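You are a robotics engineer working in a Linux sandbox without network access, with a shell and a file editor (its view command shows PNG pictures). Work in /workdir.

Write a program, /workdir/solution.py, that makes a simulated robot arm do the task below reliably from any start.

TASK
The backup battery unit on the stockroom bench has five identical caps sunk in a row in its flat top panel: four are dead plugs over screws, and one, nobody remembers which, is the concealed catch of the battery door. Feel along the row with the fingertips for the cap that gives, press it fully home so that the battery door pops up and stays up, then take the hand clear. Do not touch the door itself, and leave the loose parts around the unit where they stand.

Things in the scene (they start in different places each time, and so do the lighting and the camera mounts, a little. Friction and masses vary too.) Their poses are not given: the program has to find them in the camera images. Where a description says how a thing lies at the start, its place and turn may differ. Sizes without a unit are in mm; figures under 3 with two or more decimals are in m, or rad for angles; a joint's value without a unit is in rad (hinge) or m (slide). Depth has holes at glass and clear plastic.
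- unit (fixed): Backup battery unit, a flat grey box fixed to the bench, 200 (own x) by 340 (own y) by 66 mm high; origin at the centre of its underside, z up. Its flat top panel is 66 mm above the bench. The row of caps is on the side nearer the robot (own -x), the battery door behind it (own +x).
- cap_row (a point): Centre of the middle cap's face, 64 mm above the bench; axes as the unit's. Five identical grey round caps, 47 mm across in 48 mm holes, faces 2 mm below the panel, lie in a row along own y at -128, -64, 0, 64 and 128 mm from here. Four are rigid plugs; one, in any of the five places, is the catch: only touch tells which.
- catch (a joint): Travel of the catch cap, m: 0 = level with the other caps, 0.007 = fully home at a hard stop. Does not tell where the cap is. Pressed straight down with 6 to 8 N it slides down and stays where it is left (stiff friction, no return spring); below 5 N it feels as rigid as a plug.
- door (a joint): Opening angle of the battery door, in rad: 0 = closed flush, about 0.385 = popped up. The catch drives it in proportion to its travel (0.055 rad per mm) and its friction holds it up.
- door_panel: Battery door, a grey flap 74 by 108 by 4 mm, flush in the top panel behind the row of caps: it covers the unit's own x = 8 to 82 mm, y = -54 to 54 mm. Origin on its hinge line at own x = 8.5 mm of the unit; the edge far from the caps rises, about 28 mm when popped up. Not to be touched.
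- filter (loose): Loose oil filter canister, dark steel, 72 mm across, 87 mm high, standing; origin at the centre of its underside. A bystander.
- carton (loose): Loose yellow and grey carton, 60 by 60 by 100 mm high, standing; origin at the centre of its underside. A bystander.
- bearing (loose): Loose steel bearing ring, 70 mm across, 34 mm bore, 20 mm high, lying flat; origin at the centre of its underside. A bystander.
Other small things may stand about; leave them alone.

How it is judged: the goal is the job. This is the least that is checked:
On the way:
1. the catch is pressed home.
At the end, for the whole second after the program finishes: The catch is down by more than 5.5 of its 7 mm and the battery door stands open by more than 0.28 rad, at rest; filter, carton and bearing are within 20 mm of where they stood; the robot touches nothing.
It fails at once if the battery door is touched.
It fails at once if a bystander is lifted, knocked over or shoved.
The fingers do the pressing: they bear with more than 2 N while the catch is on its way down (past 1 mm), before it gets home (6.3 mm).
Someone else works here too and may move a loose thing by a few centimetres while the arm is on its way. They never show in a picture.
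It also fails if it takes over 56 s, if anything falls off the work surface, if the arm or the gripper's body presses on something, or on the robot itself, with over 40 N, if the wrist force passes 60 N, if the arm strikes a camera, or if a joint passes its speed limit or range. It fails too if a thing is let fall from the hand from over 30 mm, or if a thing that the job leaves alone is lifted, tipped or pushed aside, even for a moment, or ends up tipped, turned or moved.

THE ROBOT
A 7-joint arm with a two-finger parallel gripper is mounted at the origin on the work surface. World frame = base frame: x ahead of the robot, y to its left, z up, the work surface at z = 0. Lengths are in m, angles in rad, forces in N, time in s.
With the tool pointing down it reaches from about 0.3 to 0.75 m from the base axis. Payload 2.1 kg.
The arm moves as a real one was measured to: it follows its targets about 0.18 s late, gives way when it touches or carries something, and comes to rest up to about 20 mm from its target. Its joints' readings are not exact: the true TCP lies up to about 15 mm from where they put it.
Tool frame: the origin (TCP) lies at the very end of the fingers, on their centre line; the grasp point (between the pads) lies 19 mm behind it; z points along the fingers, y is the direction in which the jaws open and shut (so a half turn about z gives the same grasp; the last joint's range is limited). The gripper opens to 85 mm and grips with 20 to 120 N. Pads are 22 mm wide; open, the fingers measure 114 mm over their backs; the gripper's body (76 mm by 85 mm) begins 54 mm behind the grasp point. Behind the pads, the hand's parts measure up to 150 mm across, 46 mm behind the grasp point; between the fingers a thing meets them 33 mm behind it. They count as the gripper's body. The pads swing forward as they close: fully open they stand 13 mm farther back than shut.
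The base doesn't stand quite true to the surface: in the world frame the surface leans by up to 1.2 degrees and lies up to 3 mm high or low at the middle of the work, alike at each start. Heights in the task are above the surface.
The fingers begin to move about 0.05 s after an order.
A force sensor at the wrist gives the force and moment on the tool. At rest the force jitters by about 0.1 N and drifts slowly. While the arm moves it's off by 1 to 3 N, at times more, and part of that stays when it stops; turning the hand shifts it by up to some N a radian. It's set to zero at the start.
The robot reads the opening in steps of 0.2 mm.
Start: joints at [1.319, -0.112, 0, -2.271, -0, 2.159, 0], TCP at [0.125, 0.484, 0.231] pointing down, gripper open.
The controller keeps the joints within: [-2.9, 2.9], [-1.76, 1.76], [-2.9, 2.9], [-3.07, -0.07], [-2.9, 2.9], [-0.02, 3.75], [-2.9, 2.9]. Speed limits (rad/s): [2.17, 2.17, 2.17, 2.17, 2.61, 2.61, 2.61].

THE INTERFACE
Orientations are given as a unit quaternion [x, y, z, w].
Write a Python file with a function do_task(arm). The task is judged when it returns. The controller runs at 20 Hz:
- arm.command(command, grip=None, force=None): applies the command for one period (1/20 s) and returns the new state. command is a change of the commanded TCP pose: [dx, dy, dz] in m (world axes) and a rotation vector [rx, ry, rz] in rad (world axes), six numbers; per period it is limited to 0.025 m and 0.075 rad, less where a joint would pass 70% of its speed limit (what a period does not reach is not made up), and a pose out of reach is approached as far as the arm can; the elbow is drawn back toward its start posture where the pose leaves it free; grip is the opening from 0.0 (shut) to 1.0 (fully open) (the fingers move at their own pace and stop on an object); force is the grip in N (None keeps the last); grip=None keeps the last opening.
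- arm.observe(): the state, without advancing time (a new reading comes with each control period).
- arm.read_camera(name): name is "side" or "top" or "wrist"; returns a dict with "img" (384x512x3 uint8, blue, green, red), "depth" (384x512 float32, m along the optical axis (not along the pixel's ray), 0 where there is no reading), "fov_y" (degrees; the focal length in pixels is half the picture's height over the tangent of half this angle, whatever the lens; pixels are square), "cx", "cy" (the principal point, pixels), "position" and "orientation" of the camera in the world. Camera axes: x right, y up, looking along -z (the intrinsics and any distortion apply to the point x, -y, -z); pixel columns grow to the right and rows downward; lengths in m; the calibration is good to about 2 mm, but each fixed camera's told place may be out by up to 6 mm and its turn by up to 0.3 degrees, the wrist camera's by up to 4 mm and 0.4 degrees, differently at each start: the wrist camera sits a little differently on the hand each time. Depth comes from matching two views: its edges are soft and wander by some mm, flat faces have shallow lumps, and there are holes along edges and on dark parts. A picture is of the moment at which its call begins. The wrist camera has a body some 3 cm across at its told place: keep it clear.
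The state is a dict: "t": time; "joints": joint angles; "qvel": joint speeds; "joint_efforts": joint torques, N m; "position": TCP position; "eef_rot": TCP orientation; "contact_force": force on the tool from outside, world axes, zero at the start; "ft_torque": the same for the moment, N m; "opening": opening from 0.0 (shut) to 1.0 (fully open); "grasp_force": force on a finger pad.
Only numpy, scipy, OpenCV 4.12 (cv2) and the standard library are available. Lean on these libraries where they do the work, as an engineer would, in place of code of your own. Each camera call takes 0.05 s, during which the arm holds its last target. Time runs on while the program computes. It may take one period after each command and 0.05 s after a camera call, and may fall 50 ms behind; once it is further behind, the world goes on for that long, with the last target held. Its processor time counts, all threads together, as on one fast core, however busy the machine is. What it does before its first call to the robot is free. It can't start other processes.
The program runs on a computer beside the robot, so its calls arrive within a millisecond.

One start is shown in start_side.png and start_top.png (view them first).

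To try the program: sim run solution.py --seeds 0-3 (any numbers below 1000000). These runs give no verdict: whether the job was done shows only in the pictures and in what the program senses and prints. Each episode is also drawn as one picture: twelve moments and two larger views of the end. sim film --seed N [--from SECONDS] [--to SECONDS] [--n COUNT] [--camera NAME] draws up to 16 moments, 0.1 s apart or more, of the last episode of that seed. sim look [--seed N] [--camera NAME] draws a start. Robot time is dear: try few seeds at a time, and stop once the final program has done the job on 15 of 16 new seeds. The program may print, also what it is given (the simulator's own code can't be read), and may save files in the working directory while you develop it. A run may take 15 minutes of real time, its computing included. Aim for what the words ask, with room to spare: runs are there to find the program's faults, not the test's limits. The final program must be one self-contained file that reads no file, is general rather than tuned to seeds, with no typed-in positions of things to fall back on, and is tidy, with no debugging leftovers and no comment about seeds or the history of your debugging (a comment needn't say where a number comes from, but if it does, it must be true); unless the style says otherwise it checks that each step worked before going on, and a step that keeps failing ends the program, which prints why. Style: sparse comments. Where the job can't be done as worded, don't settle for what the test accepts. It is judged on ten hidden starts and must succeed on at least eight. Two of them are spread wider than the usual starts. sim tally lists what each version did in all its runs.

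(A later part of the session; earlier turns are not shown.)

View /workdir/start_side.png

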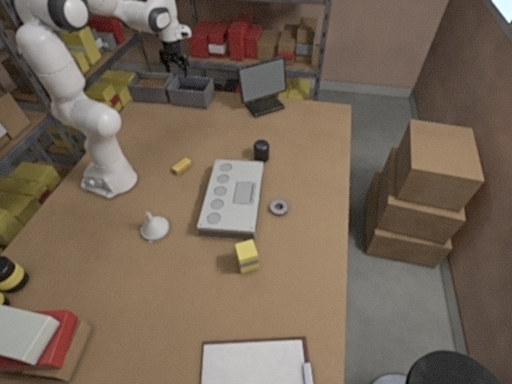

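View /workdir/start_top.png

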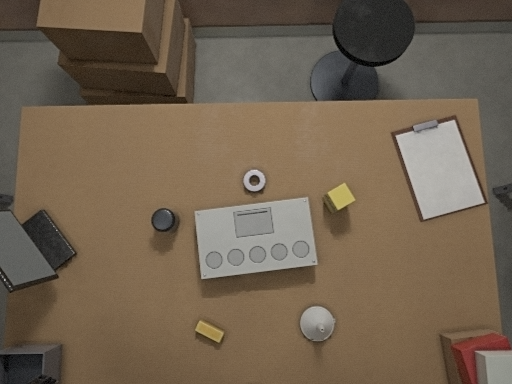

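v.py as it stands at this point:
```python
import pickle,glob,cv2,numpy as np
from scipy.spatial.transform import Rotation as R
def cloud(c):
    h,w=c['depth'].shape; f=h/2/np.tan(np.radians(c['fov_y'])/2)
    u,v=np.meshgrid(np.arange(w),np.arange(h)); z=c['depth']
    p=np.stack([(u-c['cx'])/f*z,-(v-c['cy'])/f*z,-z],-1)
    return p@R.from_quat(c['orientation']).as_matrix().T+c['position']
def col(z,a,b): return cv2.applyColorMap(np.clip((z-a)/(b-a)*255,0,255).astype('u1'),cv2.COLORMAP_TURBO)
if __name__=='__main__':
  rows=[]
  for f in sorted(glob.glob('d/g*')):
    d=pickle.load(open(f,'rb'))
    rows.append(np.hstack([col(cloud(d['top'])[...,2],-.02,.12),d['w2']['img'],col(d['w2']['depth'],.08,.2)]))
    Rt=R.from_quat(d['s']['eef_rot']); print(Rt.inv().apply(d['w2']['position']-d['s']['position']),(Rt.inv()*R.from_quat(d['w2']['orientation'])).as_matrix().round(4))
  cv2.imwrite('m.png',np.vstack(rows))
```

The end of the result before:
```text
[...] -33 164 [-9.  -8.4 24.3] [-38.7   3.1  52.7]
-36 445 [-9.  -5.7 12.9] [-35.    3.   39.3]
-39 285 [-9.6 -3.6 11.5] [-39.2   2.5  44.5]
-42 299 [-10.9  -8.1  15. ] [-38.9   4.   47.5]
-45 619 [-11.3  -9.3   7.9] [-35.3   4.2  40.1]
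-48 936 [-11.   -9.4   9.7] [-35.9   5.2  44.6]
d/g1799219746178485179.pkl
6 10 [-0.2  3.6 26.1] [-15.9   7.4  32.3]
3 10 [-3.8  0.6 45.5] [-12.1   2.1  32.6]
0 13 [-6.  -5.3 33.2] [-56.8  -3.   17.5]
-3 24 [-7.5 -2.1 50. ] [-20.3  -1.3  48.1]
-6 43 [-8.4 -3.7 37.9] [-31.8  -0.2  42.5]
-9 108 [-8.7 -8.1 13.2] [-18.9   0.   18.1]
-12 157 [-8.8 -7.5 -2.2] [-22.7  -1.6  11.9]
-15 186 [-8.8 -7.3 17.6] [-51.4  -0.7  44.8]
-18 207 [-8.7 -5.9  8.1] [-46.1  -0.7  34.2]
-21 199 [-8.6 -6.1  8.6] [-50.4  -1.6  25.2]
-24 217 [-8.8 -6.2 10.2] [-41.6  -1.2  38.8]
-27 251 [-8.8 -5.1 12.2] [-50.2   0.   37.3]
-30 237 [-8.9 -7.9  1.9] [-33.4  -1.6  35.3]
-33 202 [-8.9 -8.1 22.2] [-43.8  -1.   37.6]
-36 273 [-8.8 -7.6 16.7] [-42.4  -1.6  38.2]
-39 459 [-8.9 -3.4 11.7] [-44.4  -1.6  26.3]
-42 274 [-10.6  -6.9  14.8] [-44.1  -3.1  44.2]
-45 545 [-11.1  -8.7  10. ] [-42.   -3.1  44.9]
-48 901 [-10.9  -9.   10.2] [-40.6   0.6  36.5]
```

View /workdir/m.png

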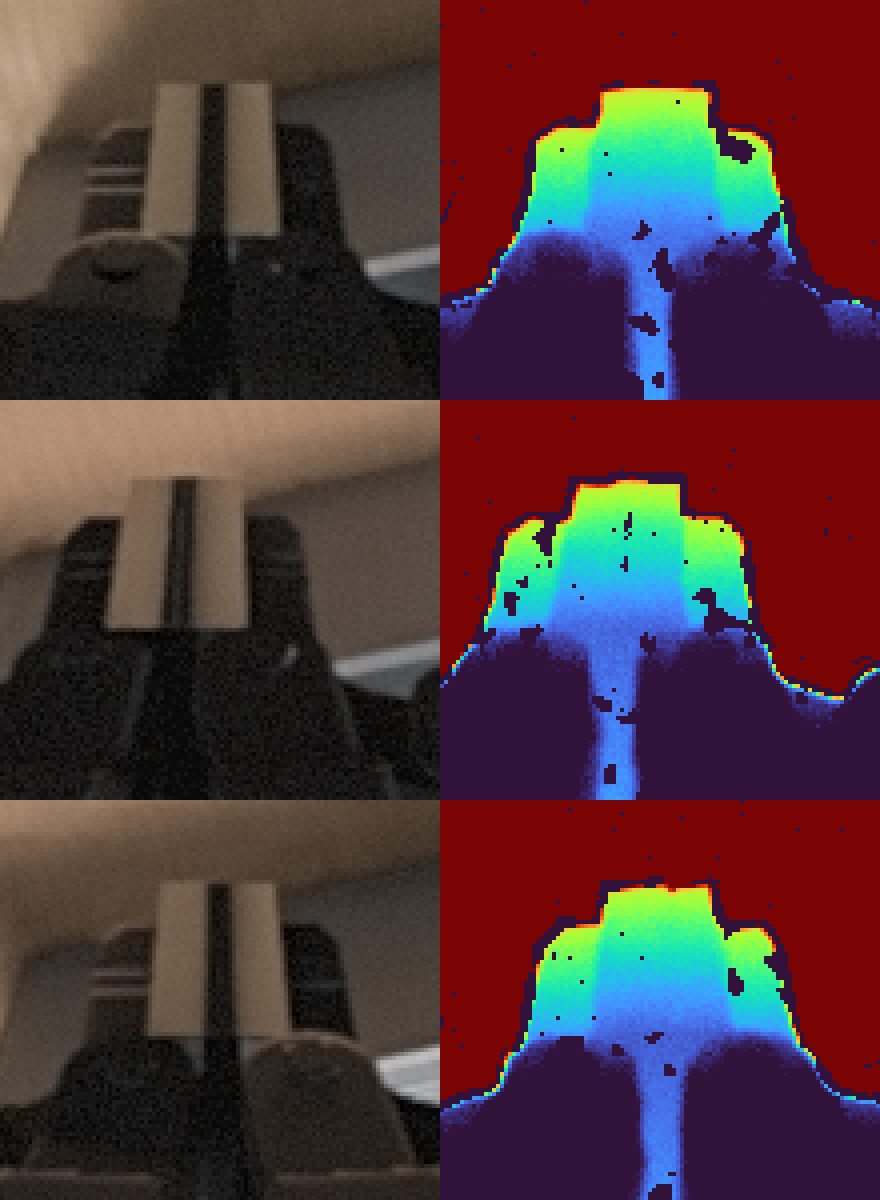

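```bash
cd /workdir; cat > exp.py <<'E'
import pickle,time,numpy as np,cv2
from scipy.spatial.transform import Rotation as R
def cloud(c):
    h,w=c['depth'].shape; f=h/2/np.tan(np.radians(c['fov_y'])/2)
    u,v=np.meshgrid(np.arange(w),np.arange(h)); z=c['depth']
    p=np.stack([(u-c['cx'])/f*z,-(v-c['cy'])/f*z,-z],-1)
    return p@R.from_quat(c['orientation']).as_matrix().T+c['position']
def find(c):
    P=cloud(c); m=((abs(P[...,2]-.066)<.018)&(c['depth']>0)).astype('u1')
    m=cv2.morphologyEx(m,cv2.MORPH_CLOSE,np.ones((3,3))); m=cv2.morphologyEx(m,cv2.MORPH_OPEN,np.ones((9,9)))
    n,l,st,_=cv2.connectedComponentsWithStats(m); i=1+np.argmax(st[1:,4])
    p=P[(l==i)&(c['depth']>0)]
    (x,y),(a,b),t=cv2.minAreaRect(p[:,:2].astype('f4'))
    t=np.radians(t if a<b else t+90); t=(t+np.pi/2)%np.pi-np.pi/2
    print(x,y,a,b,np.degrees(t),np.median(p[:,2]))
    return np.array([x,y,np.median(p[:,2])]),t
def do_task(arm):
    log=[];pics=[]
    c,yaw=find(arm.read_camera('top'))
    U=R.from_euler('z',yaw); Rg=U*R.from_euler('x',np.pi)
    s=arm.observe(); cmd=s['position'].copy(); rc=R.from_quat(s['eef_rot'])
    def step(d,r=np.zeros(3),tag=''):
        nonlocal s,cmd,rc
        s=arm.command([*d,*r],grip=0.); cmd=cmd+d; rc=R.from_rotvec(r)*rc
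        log.append((tag,cmd.copy(),rc.as_quat(),s))
    def move(p,T,tag,hold=15):
        d=p-cmd; r=(Rg*rc.inv()).as_rotvec(); n=int(T*20)
        u=np.linspace(0,1,n+1); w=np.diff(u*u*(3-2*u))
        for k in w: step(d*k,r*k,tag)
        for i in range(hold): step(np.zeros(3),tag=tag+'h')
        print(tag,((s['position']-p)*1e3).round(1),np.degrees((R.from_quat(s['eef_rot'])*Rg.inv()).as_rotvec()).round(2),s['contact_force'].round(1))
    def pic(): pics.append((arm.read_camera('wrist'),arm.observe()))
    cap=lambda k,z: c+U.apply([-.05,k*.064,z])
    move(cap(0,.15),3,'view'); pic()
    for k in (2,1,0,-1,-2):
        move(cap(k,.03),1.5 if k==2 else 1,f'hov{k}',10); 
        for i in range(20): step(.12*(cap(k,.03)-s['position']),tag='int')
        print('int',((s['position']-cap(k,.03))*1e3).round(1))
        pic()
        f0=s['contact_force'].copy(); c0=cmd.copy()
        for i in range(80):
            step(np.array([0,0,-.0012]),tag=f'press{k}')
            if s['contact_force'][2]-f0[2]>14: break
        for i in range(8): step(np.zeros(3),tag=f'hold{k}')
        pic()
        move(c0,.6,'up',2)
    move(cap(0,.15),1.5,'view'); pic()
    pickle.dump((c,yaw,log,pics,arm.read_camera('top'),arm.read_camera('side')),open(f'd/e{time.time_ns()}.pkl','wb'))
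E
sim run exp.py --seeds 1
```

```text
seed 1: ran (37.55 s)
  peaks (forces smoothed over 0.04 s; joint_speed as a share of its limit): {'wrist_N': 16.72, 'joint_speed': 0.24}
  printed:
    0.6471507549285889 -0.011137723922729492 0.2057858258485794 0.34236621856689453 4.106156349182134 0.06698461348330775
    view [-1.5  1.2 -3.8] [-0.19 -0.87 -0.15] [-0.9  0.  -0.1]
    hov2 [-1.6  2.1 -1.2] [0.52 0.51 0.8 ] [-1.1  0.   0.1]
    int [-1.3 -0.3 -1.6]
    up [  1.4   3.3 -14.1] [ 0.66 -0.53  0.84] [-0.9 -0.3  0.4]
    hov1 [ 6.1  4.4 -4.6] [ 0.39 -0.46 -1.21] [-1.1  0.   0.1]
    int [-0.5 -0.7  0.8]
    up [  2.7   4.2 -14. ] [ 0.37 -0.58 -1.06] [-1.3  0.3 -0.2]
    hov0 [-3.6  3.8 -1.2] [ 0.22 -0.84 -1.11] [-0.9 -0.1  0.2]
    int [ 0.4 -0.6 -0.2]
    up [  1.    4.  -13.2] [ 0.29 -0.65 -1.18] [-0.7  0.4  0.2]
    hov-1 [-1.8  3.9 -2.7] [ 0.15 -0.94 -1.11] [-1.   0.1  0.1]
    int [-0.1 -0.5  0.5]
    up [  1.5   3.8 -13.4] [ 0.23 -0.67 -1.18] [-0.9 -0.4  0.3]
    hov-2 [-2.6  4.4 -1.4] [ 0.09 -0.97 -1.1 ] [-1.1  0.2 -0.1]
    int [ 0.3 -0.6 -0.2]
    up [  1.5   3.6 -13. ] [ 0.15 -0.69 -1.18] [-0.3 -0.   0.5]
    view [ 7.1  3.5 -3.9] [ 1.16 -0.75  0.92] [-1.2  0.   0.2]
seed 1 drawn, picture: /workdir/pics/film_4_1.png
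1 run
```

```bash
cd /workdir; cat > t2.py <<'E'
from v import *
c,yaw,log,pics,top,side=pickle.load(open(sorted(glob.glob('d/e*'))[-1],'rb'))
for tag,cmd,rc,s in log:
    if tag[:4] in('pres','hold') and tag[4:].lstrip('s') in('2','1','0','-1','-2'): print(tag,round(s['t'],2),(cmd*1e3).round(1),(s['position']*1e3).round(1),s['contact_force'].round(1))
im=[p[0]['img'] for p in pics]
cv2.imwrite('m.png',np.vstack([np.hstack(im[i:i+3]) for i in range(0,12,3)]))
E
python3 t2.py
```

View /workdir/m.png

View /workdir/pics/film_4_1.png

```text
press2 6.95 [591.6 110.9  99.1] [586.7 112.8  95.4] [-1.1  0.2 -0.2]
press2 7.0 [591.6 110.9  97.9] [586.7 112.8  95.3] [-1.2  0.1 -0.1]
press2 7.05 [591.6 110.9  96.7] [586.7 112.9  95.3] [-1.1 -0.1 -0.2]
press2 7.1 [591.6 110.9  95.5] [586.8 112.9  95.4] [-1.2 -0.  -0.1]
press2 7.15 [591.6 110.9  94.3] [586.9 112.9  95.4] [-1.2  0.1  0.2]
press2 7.2 [591.6 110.9  93.1] [587.  112.9  95.4] [-1.3 -0.1 -0. ]
press2 7.25 [591.6 110.9  91.9] [587.1 113.   95.4] [-1.4 -0.   0.1]
press2 7.3 [591.6 110.9  90.7] [587.3 113.   95.2] [-1.3 -0.2 -0.1]
press2 7.35 [591.6 110.9  89.5] [587.4 113.   94.7] [-1.5 -0.3  0.2]
press2 7.4 [591.6 110.9  88.3] [587.6 113.   94. ] [-1.1 -0.2  0.2]
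press2 7.45 [591.6 110.9  87.1] [587.7 113.   93. ] [-0.9 -0.   0.4]
press2 7.5 [591.6 110.9  85.9] [587.8 113.   91.9] [-1.2 -0.   0.5]
press2 7.55 [591.6 110.9  84.7] [587.9 113.   90.5] [-1.3 -0.3  0.1]
press2 7.6 [591.6 110.9  83.5] [587.9 113.   89.2] [-1.1  0.1  0. ]
press2 7.65 [591.6 110.9  82.3] [588.  113.   87.7] [-1.1 -0.3  0. ]
press2 7.7 [591.6 110.9  81.1] [588.1 113.   86.3] [-1.1 -0.3  0.1]
press2 7.75 [591.6 110.9  79.9] [588.1 113.   85. ] [-1.3 -0.6  0.5]
press2 7.8 [591.6 110.9  78.7] [588.2 113.   83.7] [-1.4 -0.1  0.7]
press2 7.85 [591.6 110.9  77.5] [588.3 113.   82.5] [-1.4  0.3  0.1]
press2 7.9 [591.6 110.9  76.3] [588.3 113.   81.3] [-1.2 -0.1  0.1]
press2 7.95 [591.6 110.9  75.1] [588.4 113.   80.1] [-0.8  0.   0.1]
press2 8.0 [591.6 110.9  73.9] [588.5 113.   78.9] [-1.2  0.2  0.4]
press2 8.05 [591.6 110.9  72.7] [588.5 113.   77.8] [-1.3  0.4 -0.1]
press2 8.1 [591.6 110.9  71.5] [588.6 113.   76.7] [-1.4  0.   0.3]
press2 8.15 [591.6 110.9  70.3] [588.6 113.   75.5] [-1.  -0.2  0.2]
press2 8.2 [591.6 110.9  69.1] [588.7 113.   74.3] [-0.9  0.5 -0.2]
press2 8.25 [591.6 110.9  67.9] [588.8 113.   73.2] [-1.9 -0.1  2.3]
press2 8.3 [591.6 110.9  66.7] [588.9 113.1  72.8] [-2.9 -0.3  4.6]
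press2 8.35 [591.6 110.9  65.5] [588.9 113.1  72.8] [-2.6 -0.4  5. ]
press2 8.4 [591.6 110.9  64.3] [588.9 113.1  72.8] [-2.4 -0.3  5.1]
press2 8.45 [591.6 110.9  63.1] [588.9 113.1  72.8] [-2.6 -0.2  4.9]
press2 8.5 [591.6 110.9  61.9] [588.9 113.1  72.8] [-2.4 -0.3  5.1]
press2 8.55 [591.6 110.9  60.7] [588.9 113.1  72.8] [-2.8 -0.2  5.5]
press2 8.6 [591.6 110.9  59.5] [588.9 113.1  72.7] [-3.3 -0.2  6.1]
press2 8.65 [591.6 110.9  58.3] [589.  113.1  72.6] [-3.5 -0.4  6.8]
press2 8.7 [591.6 110.9  57.1] [589.  113.1  72.5] [-3.8 -0.4  7.6]
press2 8.75 [591.6 110.9  55.9] [589.  113.1  72.4] [-3.8 -0.6  8.3]
press2 8.8 [591.6 110.9  54.7] [589.  113.1  72.4] [-4.3 -0.6  8.7]
press2 8.85 [591.6 110.9  53.5] [589.  113.1  72.3] [-4.2 -0.6  9.5]
press2 8.9 [591.6 110.9  52.3] [589.  113.1  72.2] [-4.5 -0.6 10.5]
press2 8.95 [591.6 110.9  51.1] [589.  113.1  72.1] [-4.7 -0.7 10.9]
press2 9.0 [591.6 110.9  49.9] [589.  113.1  72.1] [-4.9 -0.9 11.8]
press2 9.05 [591.6 110.9  48.7] [589.1 113.1  72. ] [-5.1 -0.8 12.3]
press2 9.1 [591.6 110.9  47.5] [589.1 113.1  71.9] [-5.5 -0.8 13.1]
press2 9.15 [591.6 110.9  46.3] [589.1 113.1  71.8] [-5.3 -0.8 13.9]
press2 9.2 [591.6 110.9  45.1] [589.1 113.1  71.8] [-5.7 -0.8 14.4]
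hold2 9.25 [591.6 110.9  45.1] [589.1 113.1  71.7] [-5.7 -0.8 15.2]
hold2 9.3 [591.6 110.9  45.1] [589.1 113.2  71.6] [-6.  -0.9 15.9]
hold2 9.35 [591.6 110.9  45.1] [589.1 113.2  71.6] [-6.2 -1.1 15.7]
hold2 9.4 [591.6 110.9  45.1] [589.1 113.2  71.6] [-6.1 -1.  15.6]
hold2 9.45 [591.6 110.9  45.1] [589.1 113.1  71.6] [-6.2 -1.1 15.9]
hold2 9.5 [591.6 110.9  45.1] [589.1 113.1  71.6] [-6.1 -0.8 15.8]
hold2 9.55 [591.6 110.9  45.1] [589.1 113.2  71.6] [-6.1 -0.9 15.8]
hold2 9.6 [591.6 110.9  45.1] [589.1 113.2  71.6] [-6.  -1.  15.9]
press1 12.95 [584.3  43.6 102.4] [591.9  48.4  97.7] [-1.3  0.3  0.5]
press1 13.0 [584.3  43.6 101.2] [591.8  48.4  97.6] [-1.1 -0.2  0.2]
press1 13.05 [584.3  43.6 100. ] [591.6  48.3  97.4] [-1.3  0.1  0.3]
press1 13.1 [584.3  43.6  98.8] [591.2  48.3  97.1] [-1.   0.1  0.2]
press1 13.15 [584.3  43.6  97.6] [590.7  48.2  96.7] [-1.3  0.2  0.3]
press1 13.2 [584.3  43.6  96.4] [590.1  48.2  96.2] [-1.2 -0.1  0.4]
press1 13.25 [584.3  43.6  95.2] [589.4  48.1  95.7] [-0.8  0.3  0.2]
press1 13.3 [584.3  43.6  94. ] [588.7  48.   95.1] [-1.   0.5  0.3]
press1 13.35 [584.3  43.6  92.8] [588.   47.8  94.5] [-0.8  0.1  0. ]
press1 13.4 [584.3  43.6  91.6] [587.2  47.7  93.9] [-1.1 -0.1  0.1]
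press1 13.45 [584.3  43.6  90.4] [586.5  47.6  93.3] [-1.1 -0.5  0.1]
press1 13.5 [584.3  43.6  89.2] [585.8  47.5  92.7] [-1.3  0.   0.1]
press1 13.55 [584.3  43.6  88. ] [585.1  47.4  92.2] [-1.1  0.1  0.2]
press1 13.6 [584.3  43.6  86.8] [584.5  47.4  91.6] [-1.1 -0.1  0.1]
press1 13.65 [584.3  43.6  85.6] [584.1  47.3  91. ] [-0.8  0.1  0. ]
press1 13.7 [584.3  43.6  84.4] [583.8  47.3  90.3] [-1.2 -0.  -0.2]
press1 13.75 [584.3  43.6  83.2] [583.7  47.3  89.4] [-0.9 -0.1  0.3]
press1 13.8 [584.3  43.6  82. ] [583.5  47.3  88.3] [-1.  -0.1  0. ]
press1 13.85 [584.3  43.6  80.8] [583.4  47.3  87.1] [-1.   0.2 -0.4]
press1 13.9 [584.3  43.6  79.6] [583.4  47.3  85.9] [-1.   0.1  0.1]
press1 13.95 [584.3  43.6  78.4] [583.4  47.2  84.5] [-1.4  0.1 -0. ]
press1 14.0 [584.3  43.6  77.2] [583.3  47.2  83.2] [-1.  -0.1  0.1]
press1 14.05 [584.3  43.6  76. ] [583.3  47.2  81.9] [-1.  -0.1  0.2]
press1 14.1 [584.3  43.6  74.8] [583.3  47.2  80.6] [-1.4  0.3  0.2]
press1 14.15 [584.3  43.6  73.6] [583.4  47.2  79.3] [-0.7  0.   0.1]
press1 14.2 [584.3  43.6  72.4] [583.4  47.2  78.1] [-0.9  0.1  0.4]
press1 14.25 [584.3  43.6  71.2] [583.4  47.2  76.8] [-1.2 -0.1  0.6]
press1 14.3 [584.3  43.6  70. ] [583.4  47.1  75.6] [-1.   0.   0.1]
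press1 14.35 [584.3  43.6  68.8] [583.4  47.1  74.5] [-1.2 -0.1  0.2]
press1 14.4 [584.3  43.6  67.6] [583.5  47.1  73.3] [-3.7  0.1 10.8]
press1 14.45 [584.3  43.6  66.4] [583.5  47.1  73.3] [-4.6 -0.2  6. ]
press1 14.5 [584.3  43.6  65.2] [583.5  47.1  73.3] [-4.1  0.   5.9]
press1 14.55 [584.3  43.6  64. ] [583.5  47.1  73.3] [-3.9 -0.2  6.1]
press1 14.6 [584.3  43.6  62.8] [583.5  47.1  73.3] [-3.7 -0.2  6.3]
press1 14.65 [584.3  43.6  61.6] [583.5  47.1  73.3] [-3.5 -0.5  6.7]
press1 14.7 [584.3  43.6  60.4] [583.5  47.1  73.3] [-3.3 -0.1  7.1]
press1 14.75 [584.3  43.6  59.2] [583.5  47.1  73.2] [-3.9 -0.4  8.1]
press1 14.8 [584.3  43.6  58. ] [583.5  47.1  73.2] [-4.4 -0.1  8.9]
press1 14.85 [584.3  43.6  56.8] [583.5  47.1  73.2] [-4.7 -0.2 10. ]
press1 14.9 [584.3  43.6  55.6] [583.5  47.1  73.1] [-4.9 -0.1 10.7]
press1 14.95 [584.3  43.6  54.4] [583.4  47.1  73.1] [-5.1 -0.3 11.6]
press1 15.0 [584.3  43.6  53.2] [583.4  47.1  73.1] [-5.4 -0.4 12.5]
press1 15.05 [584.3  43.6  52. ] [583.4  47.1  73.1] [-6.  -0.1 13.4]
press1 15.1 [584.3  43.6  50.8] [583.4  47.1  73. ] [-6.  -0.7 14.3]
hold1 15.15 [584.3  43.6  50.8] [583.4  47.1  73. ] [-6.4 -0.5 14.9]
hold1 15.2 [584.3  43.6  50.8] [583.4  47.1  73. ] [-6.5 -0.5 15.7]
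hold1 15.25 [584.3  43.6  50.8] [583.4  47.1  73. ] [-6.6 -0.2 15.6]
hold1 15.3 [584.3  43.6  50.8] [583.4  47.1  73. ] [-6.8 -0.4 15.6]
hold1 15.35 [584.3  43.6  50.8] [583.4  47.1  73. ] [-6.5 -0.3 16. ]
hold1 15.4 [584.3  43.6  50.8] [583.4  47.1  73. ] [-6.4 -0.3 15.8]
hold1 15.45 [584.3  43.6  50.8] [583.4  47.1  73. ] [-6.6 -0.7 15.8]
hold1 15.5 [584.3  43.6  50.8] [583.4  47.1  73. ] [-6.6 -0.5 15.7]
press0 18.85 [600.7 -19.4  96.9] [597.7 -15.3  96.8] [-0.9  0.2  0.1]
press0 18.9 [600.7 -19.4  95.7] [597.7 -15.3  96.8] [-1.1 -0.   0.2]
press0 18.95 [600.7 -19.4  94.5] [597.6 -15.3  96.7] [-0.9  0.1 -0.1]
press0 19.0 [600.7 -19.4  93.3] [597.5 -15.3  96.4] [-1.2  0.1  0. ]
press0 19.05 [600.7 -19.4  92.1] [597.3 -15.3  95.8] [-1.1  0.3  0. ]
press0 19.1 [600.7 -19.4  90.9] [596.9 -15.3  95. ] [-1.1  0.3 -0. ]
press0 19.15 [600.7 -19.4  89.7] [596.5 -15.3  93.9] [-1.1 -0.5 -0.4]
press0 19.2 [600.7 -19.4  88.5] [596.1 -15.3  92.8] [-1.4 -0.2  0.2]
press0 19.25 [600.7 -19.4  87.3] [595.6 -15.3  91.5] [-0.7 -0.3  0.5]
press0 19.3 [600.7 -19.4  86.1] [595.  -15.3  90.2] [-1.2 -0.2 -0.3]
press0 19.35 [600.7 -19.4  84.9] [594.6 -15.4  89. ] [-1.2  0.2 -0.2]
press0 19.4 [600.7 -19.4  83.7] [594.1 -15.4  87.8] [-0.7 -0.3 -0.2]
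press0 19.45 [600.7 -19.4  82.5] [593.7 -15.5  86.6] [-1.  -0.5  0.2]
press0 19.5 [600.7 -19.4  81.3] [593.3 -15.5  85.5] [-1.2  0.2  0.3]
press0 19.55 [600.7 -19.4  80.1] [593.  -15.6  84.4] [-1.1  0.  -0.3]
press0 19.6 [600.7 -19.4  78.9] [592.8 -15.6  83.4] [-1.2 -0.1  0.3]
press0 19.65 [600.7 -19.4  77.7] [592.7 -15.7  82.3] [-1.2 -0.1  0.1]
press0 19.7 [600.7 -19.4  76.5] [592.7 -15.7  81.2] [-1.4 -0.4  0.3]
press0 19.75 [600.7 -19.4  75.3] [592.7 -15.8  80. ] [-1.3 -0.3  0.2]
press0 19.8 [600.7 -19.4  74.1] [592.8 -15.8  78.9] [-0.8 -0.5  0.2]
press0 19.85 [600.7 -19.4  72.9] [592.8 -15.8  77.7] [-1.2 -0.1  0. ]
press0 19.9 [600.7 -19.4  71.7] [592.9 -15.9  76.5] [-1.3  0.1 -0.2]
press0 19.95 [600.7 -19.4  70.5] [592.9 -15.9  75.3] [-1.1  0.1  0.1]
press0 20.0 [600.7 -19.4  69.3] [593.  -15.9  74.1] [-1.2  0.2 -0. ]
press0 20.05 [600.7 -19.4  68.1] [593.1 -15.9  73.1] [-4.2  0.2  8.7]
press0 20.1 [600.7 -19.4  66.9] [593.2 -15.9  73.1] [-4.7  0.2  6.1]
press0 20.15 [600.7 -19.4  65.7] [593.2 -15.9  73.1] [-4.9 -0.1  6.1]
press0 20.2 [600.7 -19.4  64.5] [593.2 -15.9  73.1] [-4.7  0.2  6.4]
press0 20.25 [600.7 -19.4  63.3] [593.2 -15.9  73.1] [-4.5 -0.1  6.2]
press0 20.3 [600.7 -19.4  62.1] [593.2 -15.9  73.1] [-4.8  0.1  5.9]
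press0 20.35 [600.7 -19.4  60.9] [593.2 -15.9  73.1] [-4.6 -0.1  6.6]
press0 20.4 [600.7 -19.4  59.7] [593.1 -15.9  73.1] [-4.9 -0.2  7.2]
press0 20.45 [600.7 -19.4  58.5] [593.1 -15.9  73. ] [-4.6  0.2  7.7]
press0 20.5 [600.7 -19.4  57.3] [593.1 -15.9  73. ] [-4.7  0.1  8.3]
press0 20.55 [600.7 -19.4  56.1] [593.1 -15.9  73. ] [-4.8 -0.   8.8]
press0 20.6 [600.7 -19.4  54.9] [593.1 -15.9  72.9] [-5.   0.3  9.5]
press0 20.65 [600.7 -19.4  53.7] [593.1 -15.9  72.9] [-4.8  0.   9.9]
press0 20.7 [600.7 -19.4  52.5] [593.1 -15.9  72.9] [-5.   0.1 11. ]
press0 20.75 [600.7 -19.4  51.3] [593.1 -15.9  72.8] [-5.3 -0.1 11.5]
press0 20.8 [600.7 -19.4  50.1] [593.1 -15.9  72.8] [-5.5 -0.1 12.1]
press0 20.85 [600.7 -19.4  48.9] [593.1 -15.9  72.8] [-5.9 -0.  12.9]
press0 20.9 [600.7 -19.4  47.7] [593.1 -15.9  72.7] [-6.  -0.3 13.7]
press0 20.95 [600.7 -19.4  46.5] [593.1 -15.9  72.7] [-6.4 -0.3 14.3]
hold0 21.0 [600.7 -19.4  46.5] [593.1 -15.9  72.7] [-6.7 -0.  15.2]
hold0 21.05 [600.7 -19.4  46.5] [593.1 -15.9  72.6] [-6.8  0.  15.6]
hold0 21.1 [600.7 -19.4  46.5] [593.1 -15.9  72.6] [-6.8 -0.  15.4]
hold0 21.15 [600.7 -19.4  46.5] [593.1 -15.9  72.6] [-6.8 -0.  15.2]
hold0 21.2 [600.7 -19.4  46.5] [593.1 -15.9  72.6] [-6.7  0.2 15.6]
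hold0 21.25 [600.7 -19.4  46.5] [593.1 -15.9  72.6] [-6.4  0.  15.4]
hold0 21.3 [600.7 -19.4  46.5] [593.1 -15.9  72.6] [-6.9 -0.  15.5]
hold0 21.35 [600.7 -19.4  46.5] [593.1 -15.9  72.6] [-6.8  0.1 15.4]
press-1 24.7 [603.9 -83.6  98.2] [601.8 -79.   97.5] [-1.2  0.2  0. ]
press-1 24.75 [603.9 -83.6  97. ] [601.8 -79.   97.5] [-1.1  0.2 -0.1]
press-1 24.8 [603.9 -83.6  95.8] [601.8 -79.   97.5] [-1.1  0.2 -0.1]
press-1 24.85 [603.9 -83.6  94.6] [601.7 -79.   97.3] [-0.8 -0.1  0.3]
press-1 24.9 [603.9 -83.6  93.4] [601.5 -79.   96.9] [-1.1  0.2 -0.3]
press-1 24.95 [603.9 -83.6  92.2] [601.3 -79.   96.2] [-1.1  0.2  0. ]
press-1 25.0 [603.9 -83.6  91. ] [600.9 -79.   95.3] [-0.8 -0.3  0.1]
press-1 25.05 [603.9 -83.6  89.8] [600.5 -78.9  94.2] [-1.2  0.   0.2]
press-1 25.1 [603.9 -83.6  88.6] [600.  -78.9  93. ] [-0.7 -0.1  0.2]
press-1 25.15 [603.9 -83.6  87.4] [599.5 -78.8  91.7] [-0.8  0.1  0.2]
press-1 25.2 [603.9 -83.6  86.2] [599.  -78.8  90.4] [-0.9 -0.   0. ]
press-1 25.25 [603.9 -83.6  85. ] [598.5 -78.8  89.2] [-1.   0.   0.2]
press-1 25.3 [603.9 -83.6  83.8] [598.  -78.8  88. ] [-1.   0.2  0.2]
press-1 25.35 [603.9 -83.6  82.6] [597.5 -78.8  86.8] [-1.2 -0.2 -0.1]
press-1 25.4 [603.9 -83.6  81.4] [597.  -78.8  85.7] [-1.2  0.   0.2]
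press-1 25.45 [603.9 -83.6  80.2] [596.7 -78.8  84.6] [-1.1 -0.3 -0. ]
press-1 25.5 [603.9 -83.6  79. ] [596.5 -78.8  83.5] [-1.2 -0.2 -0.3]
press-1 25.55 [603.9 -83.6  77.8] [596.5 -78.8  82.4] [-1.  -0.2 -0.5]
press-1 25.6 [603.9 -83.6  76.6] [596.5 -78.9  81.3] [-1.1  0.1  0.2]
press-1 25.65 [603.9 -83.6  75.4] [596.6 -78.9  80.2] [-1.1  0.1 -0. ]
press-1 25.7 [603.9 -83.6  74.2] [596.6 -79.   79. ] [-0.7 -0.3 -0.1]
press-1 25.75 [603.9 -83.6  73. ] [596.7 -79.   77.8] [-1.1  0.2 -0.2]
press-1 25.8 [603.9 -83.6  71.8] [596.7 -79.1  76.6] [-1.2  0.1 -0. ]
press-1 25.85 [603.9 -83.6  70.6] [596.7 -79.1  75.4] [-0.6  0.3  0.1]
press-1 25.9 [603.9 -83.6  69.4] [596.8 -79.2  74.2] [-0.9  0.2  0.1]
press-1 25.95 [603.9 -83.6  68.2] [596.9 -79.2  73.2] [-4.   0.9 10.2]
press-1 26.0 [603.9 -83.6  67. ] [597.  -79.2  73.2] [-4.7  0.6  6.5]
press-1 26.05 [603.9 -83.6  65.8] [597.  -79.2  73.2] [-4.4  0.5  6.3]
press-1 26.1 [603.9 -83.6  64.6] [597.  -79.2  73.2] [-4.8  0.5  6.1]
press-1 26.15 [603.9 -83.6  63.4] [597.  -79.2  73.2] [-4.6  0.6  6. ]
press-1 26.2 [603.9 -83.6  62.2] [597.  -79.2  73.2] [-4.7  0.6  6.1]
press-1 26.25 [603.9 -83.6  61. ] [597.  -79.2  73.2] [-4.6  0.5  6.5]
press-1 26.3 [603.9 -83.6  59.8] [596.9 -79.2  73.2] [-4.8  0.5  7.3]
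press-1 26.35 [603.9 -83.6  58.6] [596.9 -79.2  73.1] [-4.7  0.4  8. ]
press-1 26.4 [603.9 -83.6  57.4] [596.9 -79.2  73.1] [-4.6  0.6  8.4]
press-1 26.45 [603.9 -83.6  56.2] [596.9 -79.2  73.1] [-5.   0.4  9.1]
press-1 26.5 [603.9 -83.6  55. ] [596.9 -79.2  73. ] [-5.   0.6  9.5]
press-1 26.55 [603.9 -83.6  53.8] [596.9 -79.2  73. ] [-5.   0.4 10.3]
press-1 26.6 [603.9 -83.6  52.6] [596.9 -79.2  73. ] [-5.   0.6 10.8]
press-1 26.65 [603.9 -83.6  51.4] [596.8 -79.2  72.9] [-5.1  0.5 11.7]
press-1 26.7 [603.9 -83.6  50.2] [596.8 -79.2  72.9] [-5.4  0.6 12.1]
press-1 26.75 [603.9 -83.6  49. ] [596.9 -79.2  72.9] [-5.7  0.5 12.7]
press-1 26.8 [603.9 -83.6  47.8] [596.9 -79.2  72.9] [-6.1  0.4 13.7]
press-1 26.85 [603.9 -83.6  46.6] [596.9 -79.2  72.8] [-6.1  0.7 14.4]
hold-1 26.9 [603.9 -83.6  46.6] [596.9 -79.2  72.8] [-6.3  0.9 15.2]
hold-1 26.95 [603.9 -83.6  46.6] [596.9 -79.2  72.8] [-6.4  0.8 15.4]
hold-1 27.0 [603.9 -83.6  46.6] [596.9 -79.2  72.8] [-6.2  0.5 15.4]
hold-1 27.05 [603.9 -83.6  46.6] [596.9 -79.2  72.8] [-6.6  0.8 15.6]
hold-1 27.1 [603.9 -83.6  46.6] [596.9 -79.2  72.8] [-6.5  0.6 15.1]
hold-1 27.15 [603.9 -83.6  46.6] [596.9 -79.2  72.8] [-6.6  0.6 15.3]
hold-1 27.2 [603.9 -83.6  46.6] [596.9 -79.2  72.8] [-6.5  0.7 15.4]
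hold-1 27.25 [603.9 -83.6  46.6] [596.9 -79.2  72.8] [-6.6  0.7 15.5]
press-2 30.6 [ 609.1 -148.    96.9] [ 606.7 -143.    96.8] [-1.   0.4 -0.1]
press-2 30.65 [ 609.1 -148.    95.7] [ 606.7 -143.    96.8] [-0.9  0.2  0.4]
press-2 30.7 [ 609.1 -148.    94.5] [ 606.7 -143.    96.7] [-1.1  0.3  0. ]
press-2 30.75 [ 609.1 -148.    93.3] [ 606.5 -142.9   96.3] [-1.5  0.1  0.2]
press-2 30.8 [ 609.1 -148.    92.1] [ 606.3 -142.9   95.7] [-1.2 -0.1  0.5]
press-2 30.85 [ 609.1 -148.    90.9] [ 606.  -142.8   94.9] [-1.4 -0.2  0.2]
press-2 30.9 [ 609.1 -148.    89.7] [ 605.6 -142.7   93.9] [-1.2 -0.2  0.3]
press-2 30.95 [ 609.1 -148.    88.5] [ 605.2 -142.6   92.7] [-0.9 -0.3 -0.2]
press-2 31.0 [ 609.1 -148.    87.3] [ 604.7 -142.5   91.4] [-1.  -0.3  0.1]
press-2 31.05 [ 609.1 -148.    86.1] [ 604.2 -142.4   90.1] [-1.3  0.2 -0.2]
press-2 31.1 [ 609.1 -148.    84.9] [ 603.8 -142.4   88.9] [-0.7 -0.1 -0.2]
press-2 31.15 [ 609.1 -148.    83.7] [ 603.4 -142.3   87.7] [-1.3  0.2 -0.2]
press-2 31.2 [ 609.1 -148.    82.5] [ 603.  -142.2   86.5] [-0.9  0.4  0.2]
press-2 31.25 [ 609.1 -148.    81.3] [ 602.6 -142.2   85.4] [-0.9  0.3  0.2]
press-2 31.3 [ 609.1 -148.    80.1] [ 602.3 -142.2   84.3] [-1.  -0.   0.2]
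press-2 31.35 [ 609.1 -148.    78.9] [ 602.  -142.1   83.2] [-1.1  0.   0.4]
press-2 31.4 [ 609.1 -148.    77.7] [ 601.9 -142.1   82.1] [-1.4 -0.1  0.4]
press-2 31.45 [ 609.1 -148.    76.5] [ 601.8 -142.2   81. ] [-1.6 -0.2  0.4]
press-2 31.5 [ 609.1 -148.    75.3] [ 601.8 -142.2   79.9] [-1.5 -0.   0.5]
press-2 31.55 [ 609.1 -148.    74.1] [ 601.8 -142.3   78.8] [-1.1 -0.   0.3]
press-2 31.6 [ 609.1 -148.    72.9] [ 601.9 -142.3   77.6] [-1.3 -0.1 -0.2]
press-2 31.65 [ 609.1 -148.    71.7] [ 601.9 -142.4   76.4] [-1.3  0.   0.2]
press-2 31.7 [ 609.1 -148.    70.5] [ 601.9 -142.4   75.2] [-1.6 -0.3  0.3]
press-2 31.75 [ 609.1 -148.    69.3] [ 602.  -142.4   74. ] [-1.2 -0.2  0.1]
press-2 31.8 [ 609.1 -148.    68.1] [ 602.1 -142.5   73.2] [-4.4  0.8  6.5]
press-2 31.85 [ 609.1 -148.    66.9] [ 602.1 -142.5   73.3] [-4.7  1.3  6.2]
press-2 31.9 [ 609.1 -148.    65.7] [ 602.1 -142.5   73.3] [-4.8  0.8  5.9]
press-2 31.95 [ 609.1 -148.    64.5] [ 602.1 -142.5   73.3] [-4.9  1.   6. ]
press-2 32.0 [ 609.1 -148.    63.3] [ 602.1 -142.5   73.3] [-4.7  1.   6. ]
press-2 32.05 [ 609.1 -148.    62.1] [ 602.1 -142.5   73.3] [-4.9  1.   6.1]
press-2 32.1 [ 609.1 -148.    60.9] [ 602.1 -142.5   73.2] [-5.   1.   6.5]
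press-2 32.15 [ 609.1 -148.    59.7] [ 602.1 -142.5   73.2] [-5.   1.   7.4]
press-2 32.2 [ 609.1 -148.    58.5] [ 602.1 -142.5   73.2] [-4.9  1.   7.9]
press-2 32.25 [ 609.1 -148.    57.3] [ 602.1 -142.5   73.2] [-5.2  1.   8.5]
press-2 32.3 [ 609.1 -148.    56.1] [ 602.1 -142.5   73.1] [-5.2  1.   9. ]
press-2 32.35 [ 609.1 -148.    54.9] [ 602.1 -142.5   73.1] [-5.1  1.1  9.8]
press-2 32.4 [ 609.1 -148.    53.7] [ 602.  -142.5   73.1] [-5.2  1.  10.3]
press-2 32.45 [ 609.1 -148.    52.5] [ 602.  -142.5   73. ] [-5.3  1.1 10.7]
press-2 32.5 [ 609.1 -148.    51.3] [ 602.  -142.5   73. ] [-5.3  1.  11.4]
press-2 32.55 [ 609.1 -148.    50.1] [ 602.  -142.5   73. ] [-5.5  1.1 12.2]
press-2 32.6 [ 609.1 -148.    48.9] [ 602.  -142.5   72.9] [-5.6  1.1 12.6]
press-2 32.65 [ 609.1 -148.    47.7] [ 602.  -142.5   72.9] [-5.8  1.2 13.5]
press-2 32.7 [ 609.1 -148.    46.5] [ 602.  -142.5   72.9] [-6.2  1.4 14.3]
hold-2 32.75 [ 609.1 -148.    46.5] [ 602.  -142.5   72.8] [-6.5  1.2 14.8]
hold-2 32.8 [ 609.1 -148.    46.5] [ 602.  -142.5   72.8] [-6.5  1.4 15.3]
hold-2 32.85 [ 609.1 -148.    46.5] [ 602.  -142.5   72.8] [-6.5  1.2 15.2]
hold-2 32.9 [ 609.1 -148.    46.5] [ 602.  -142.5   72.8] [-6.5  1.6 15.1]
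hold-2 32.95 [ 609.1 -148.    46.5] [ 602.  -142.5   72.8] [-6.7  1.5 15.4]
hold-2 33.0 [ 609.1 -148.    46.5] [ 602.  -142.5   72.8] [-6.5  1.3 15.3]
hold-2 33.05 [ 609.1 -148.    46.5] [ 602.  -142.5   72.8] [-6.3  1.3 15.4]
hold-2 33.1 [ 609.1 -148.    46.5] [ 602.  -142.5   72.8] [-6.5  1.5 15.2]
```

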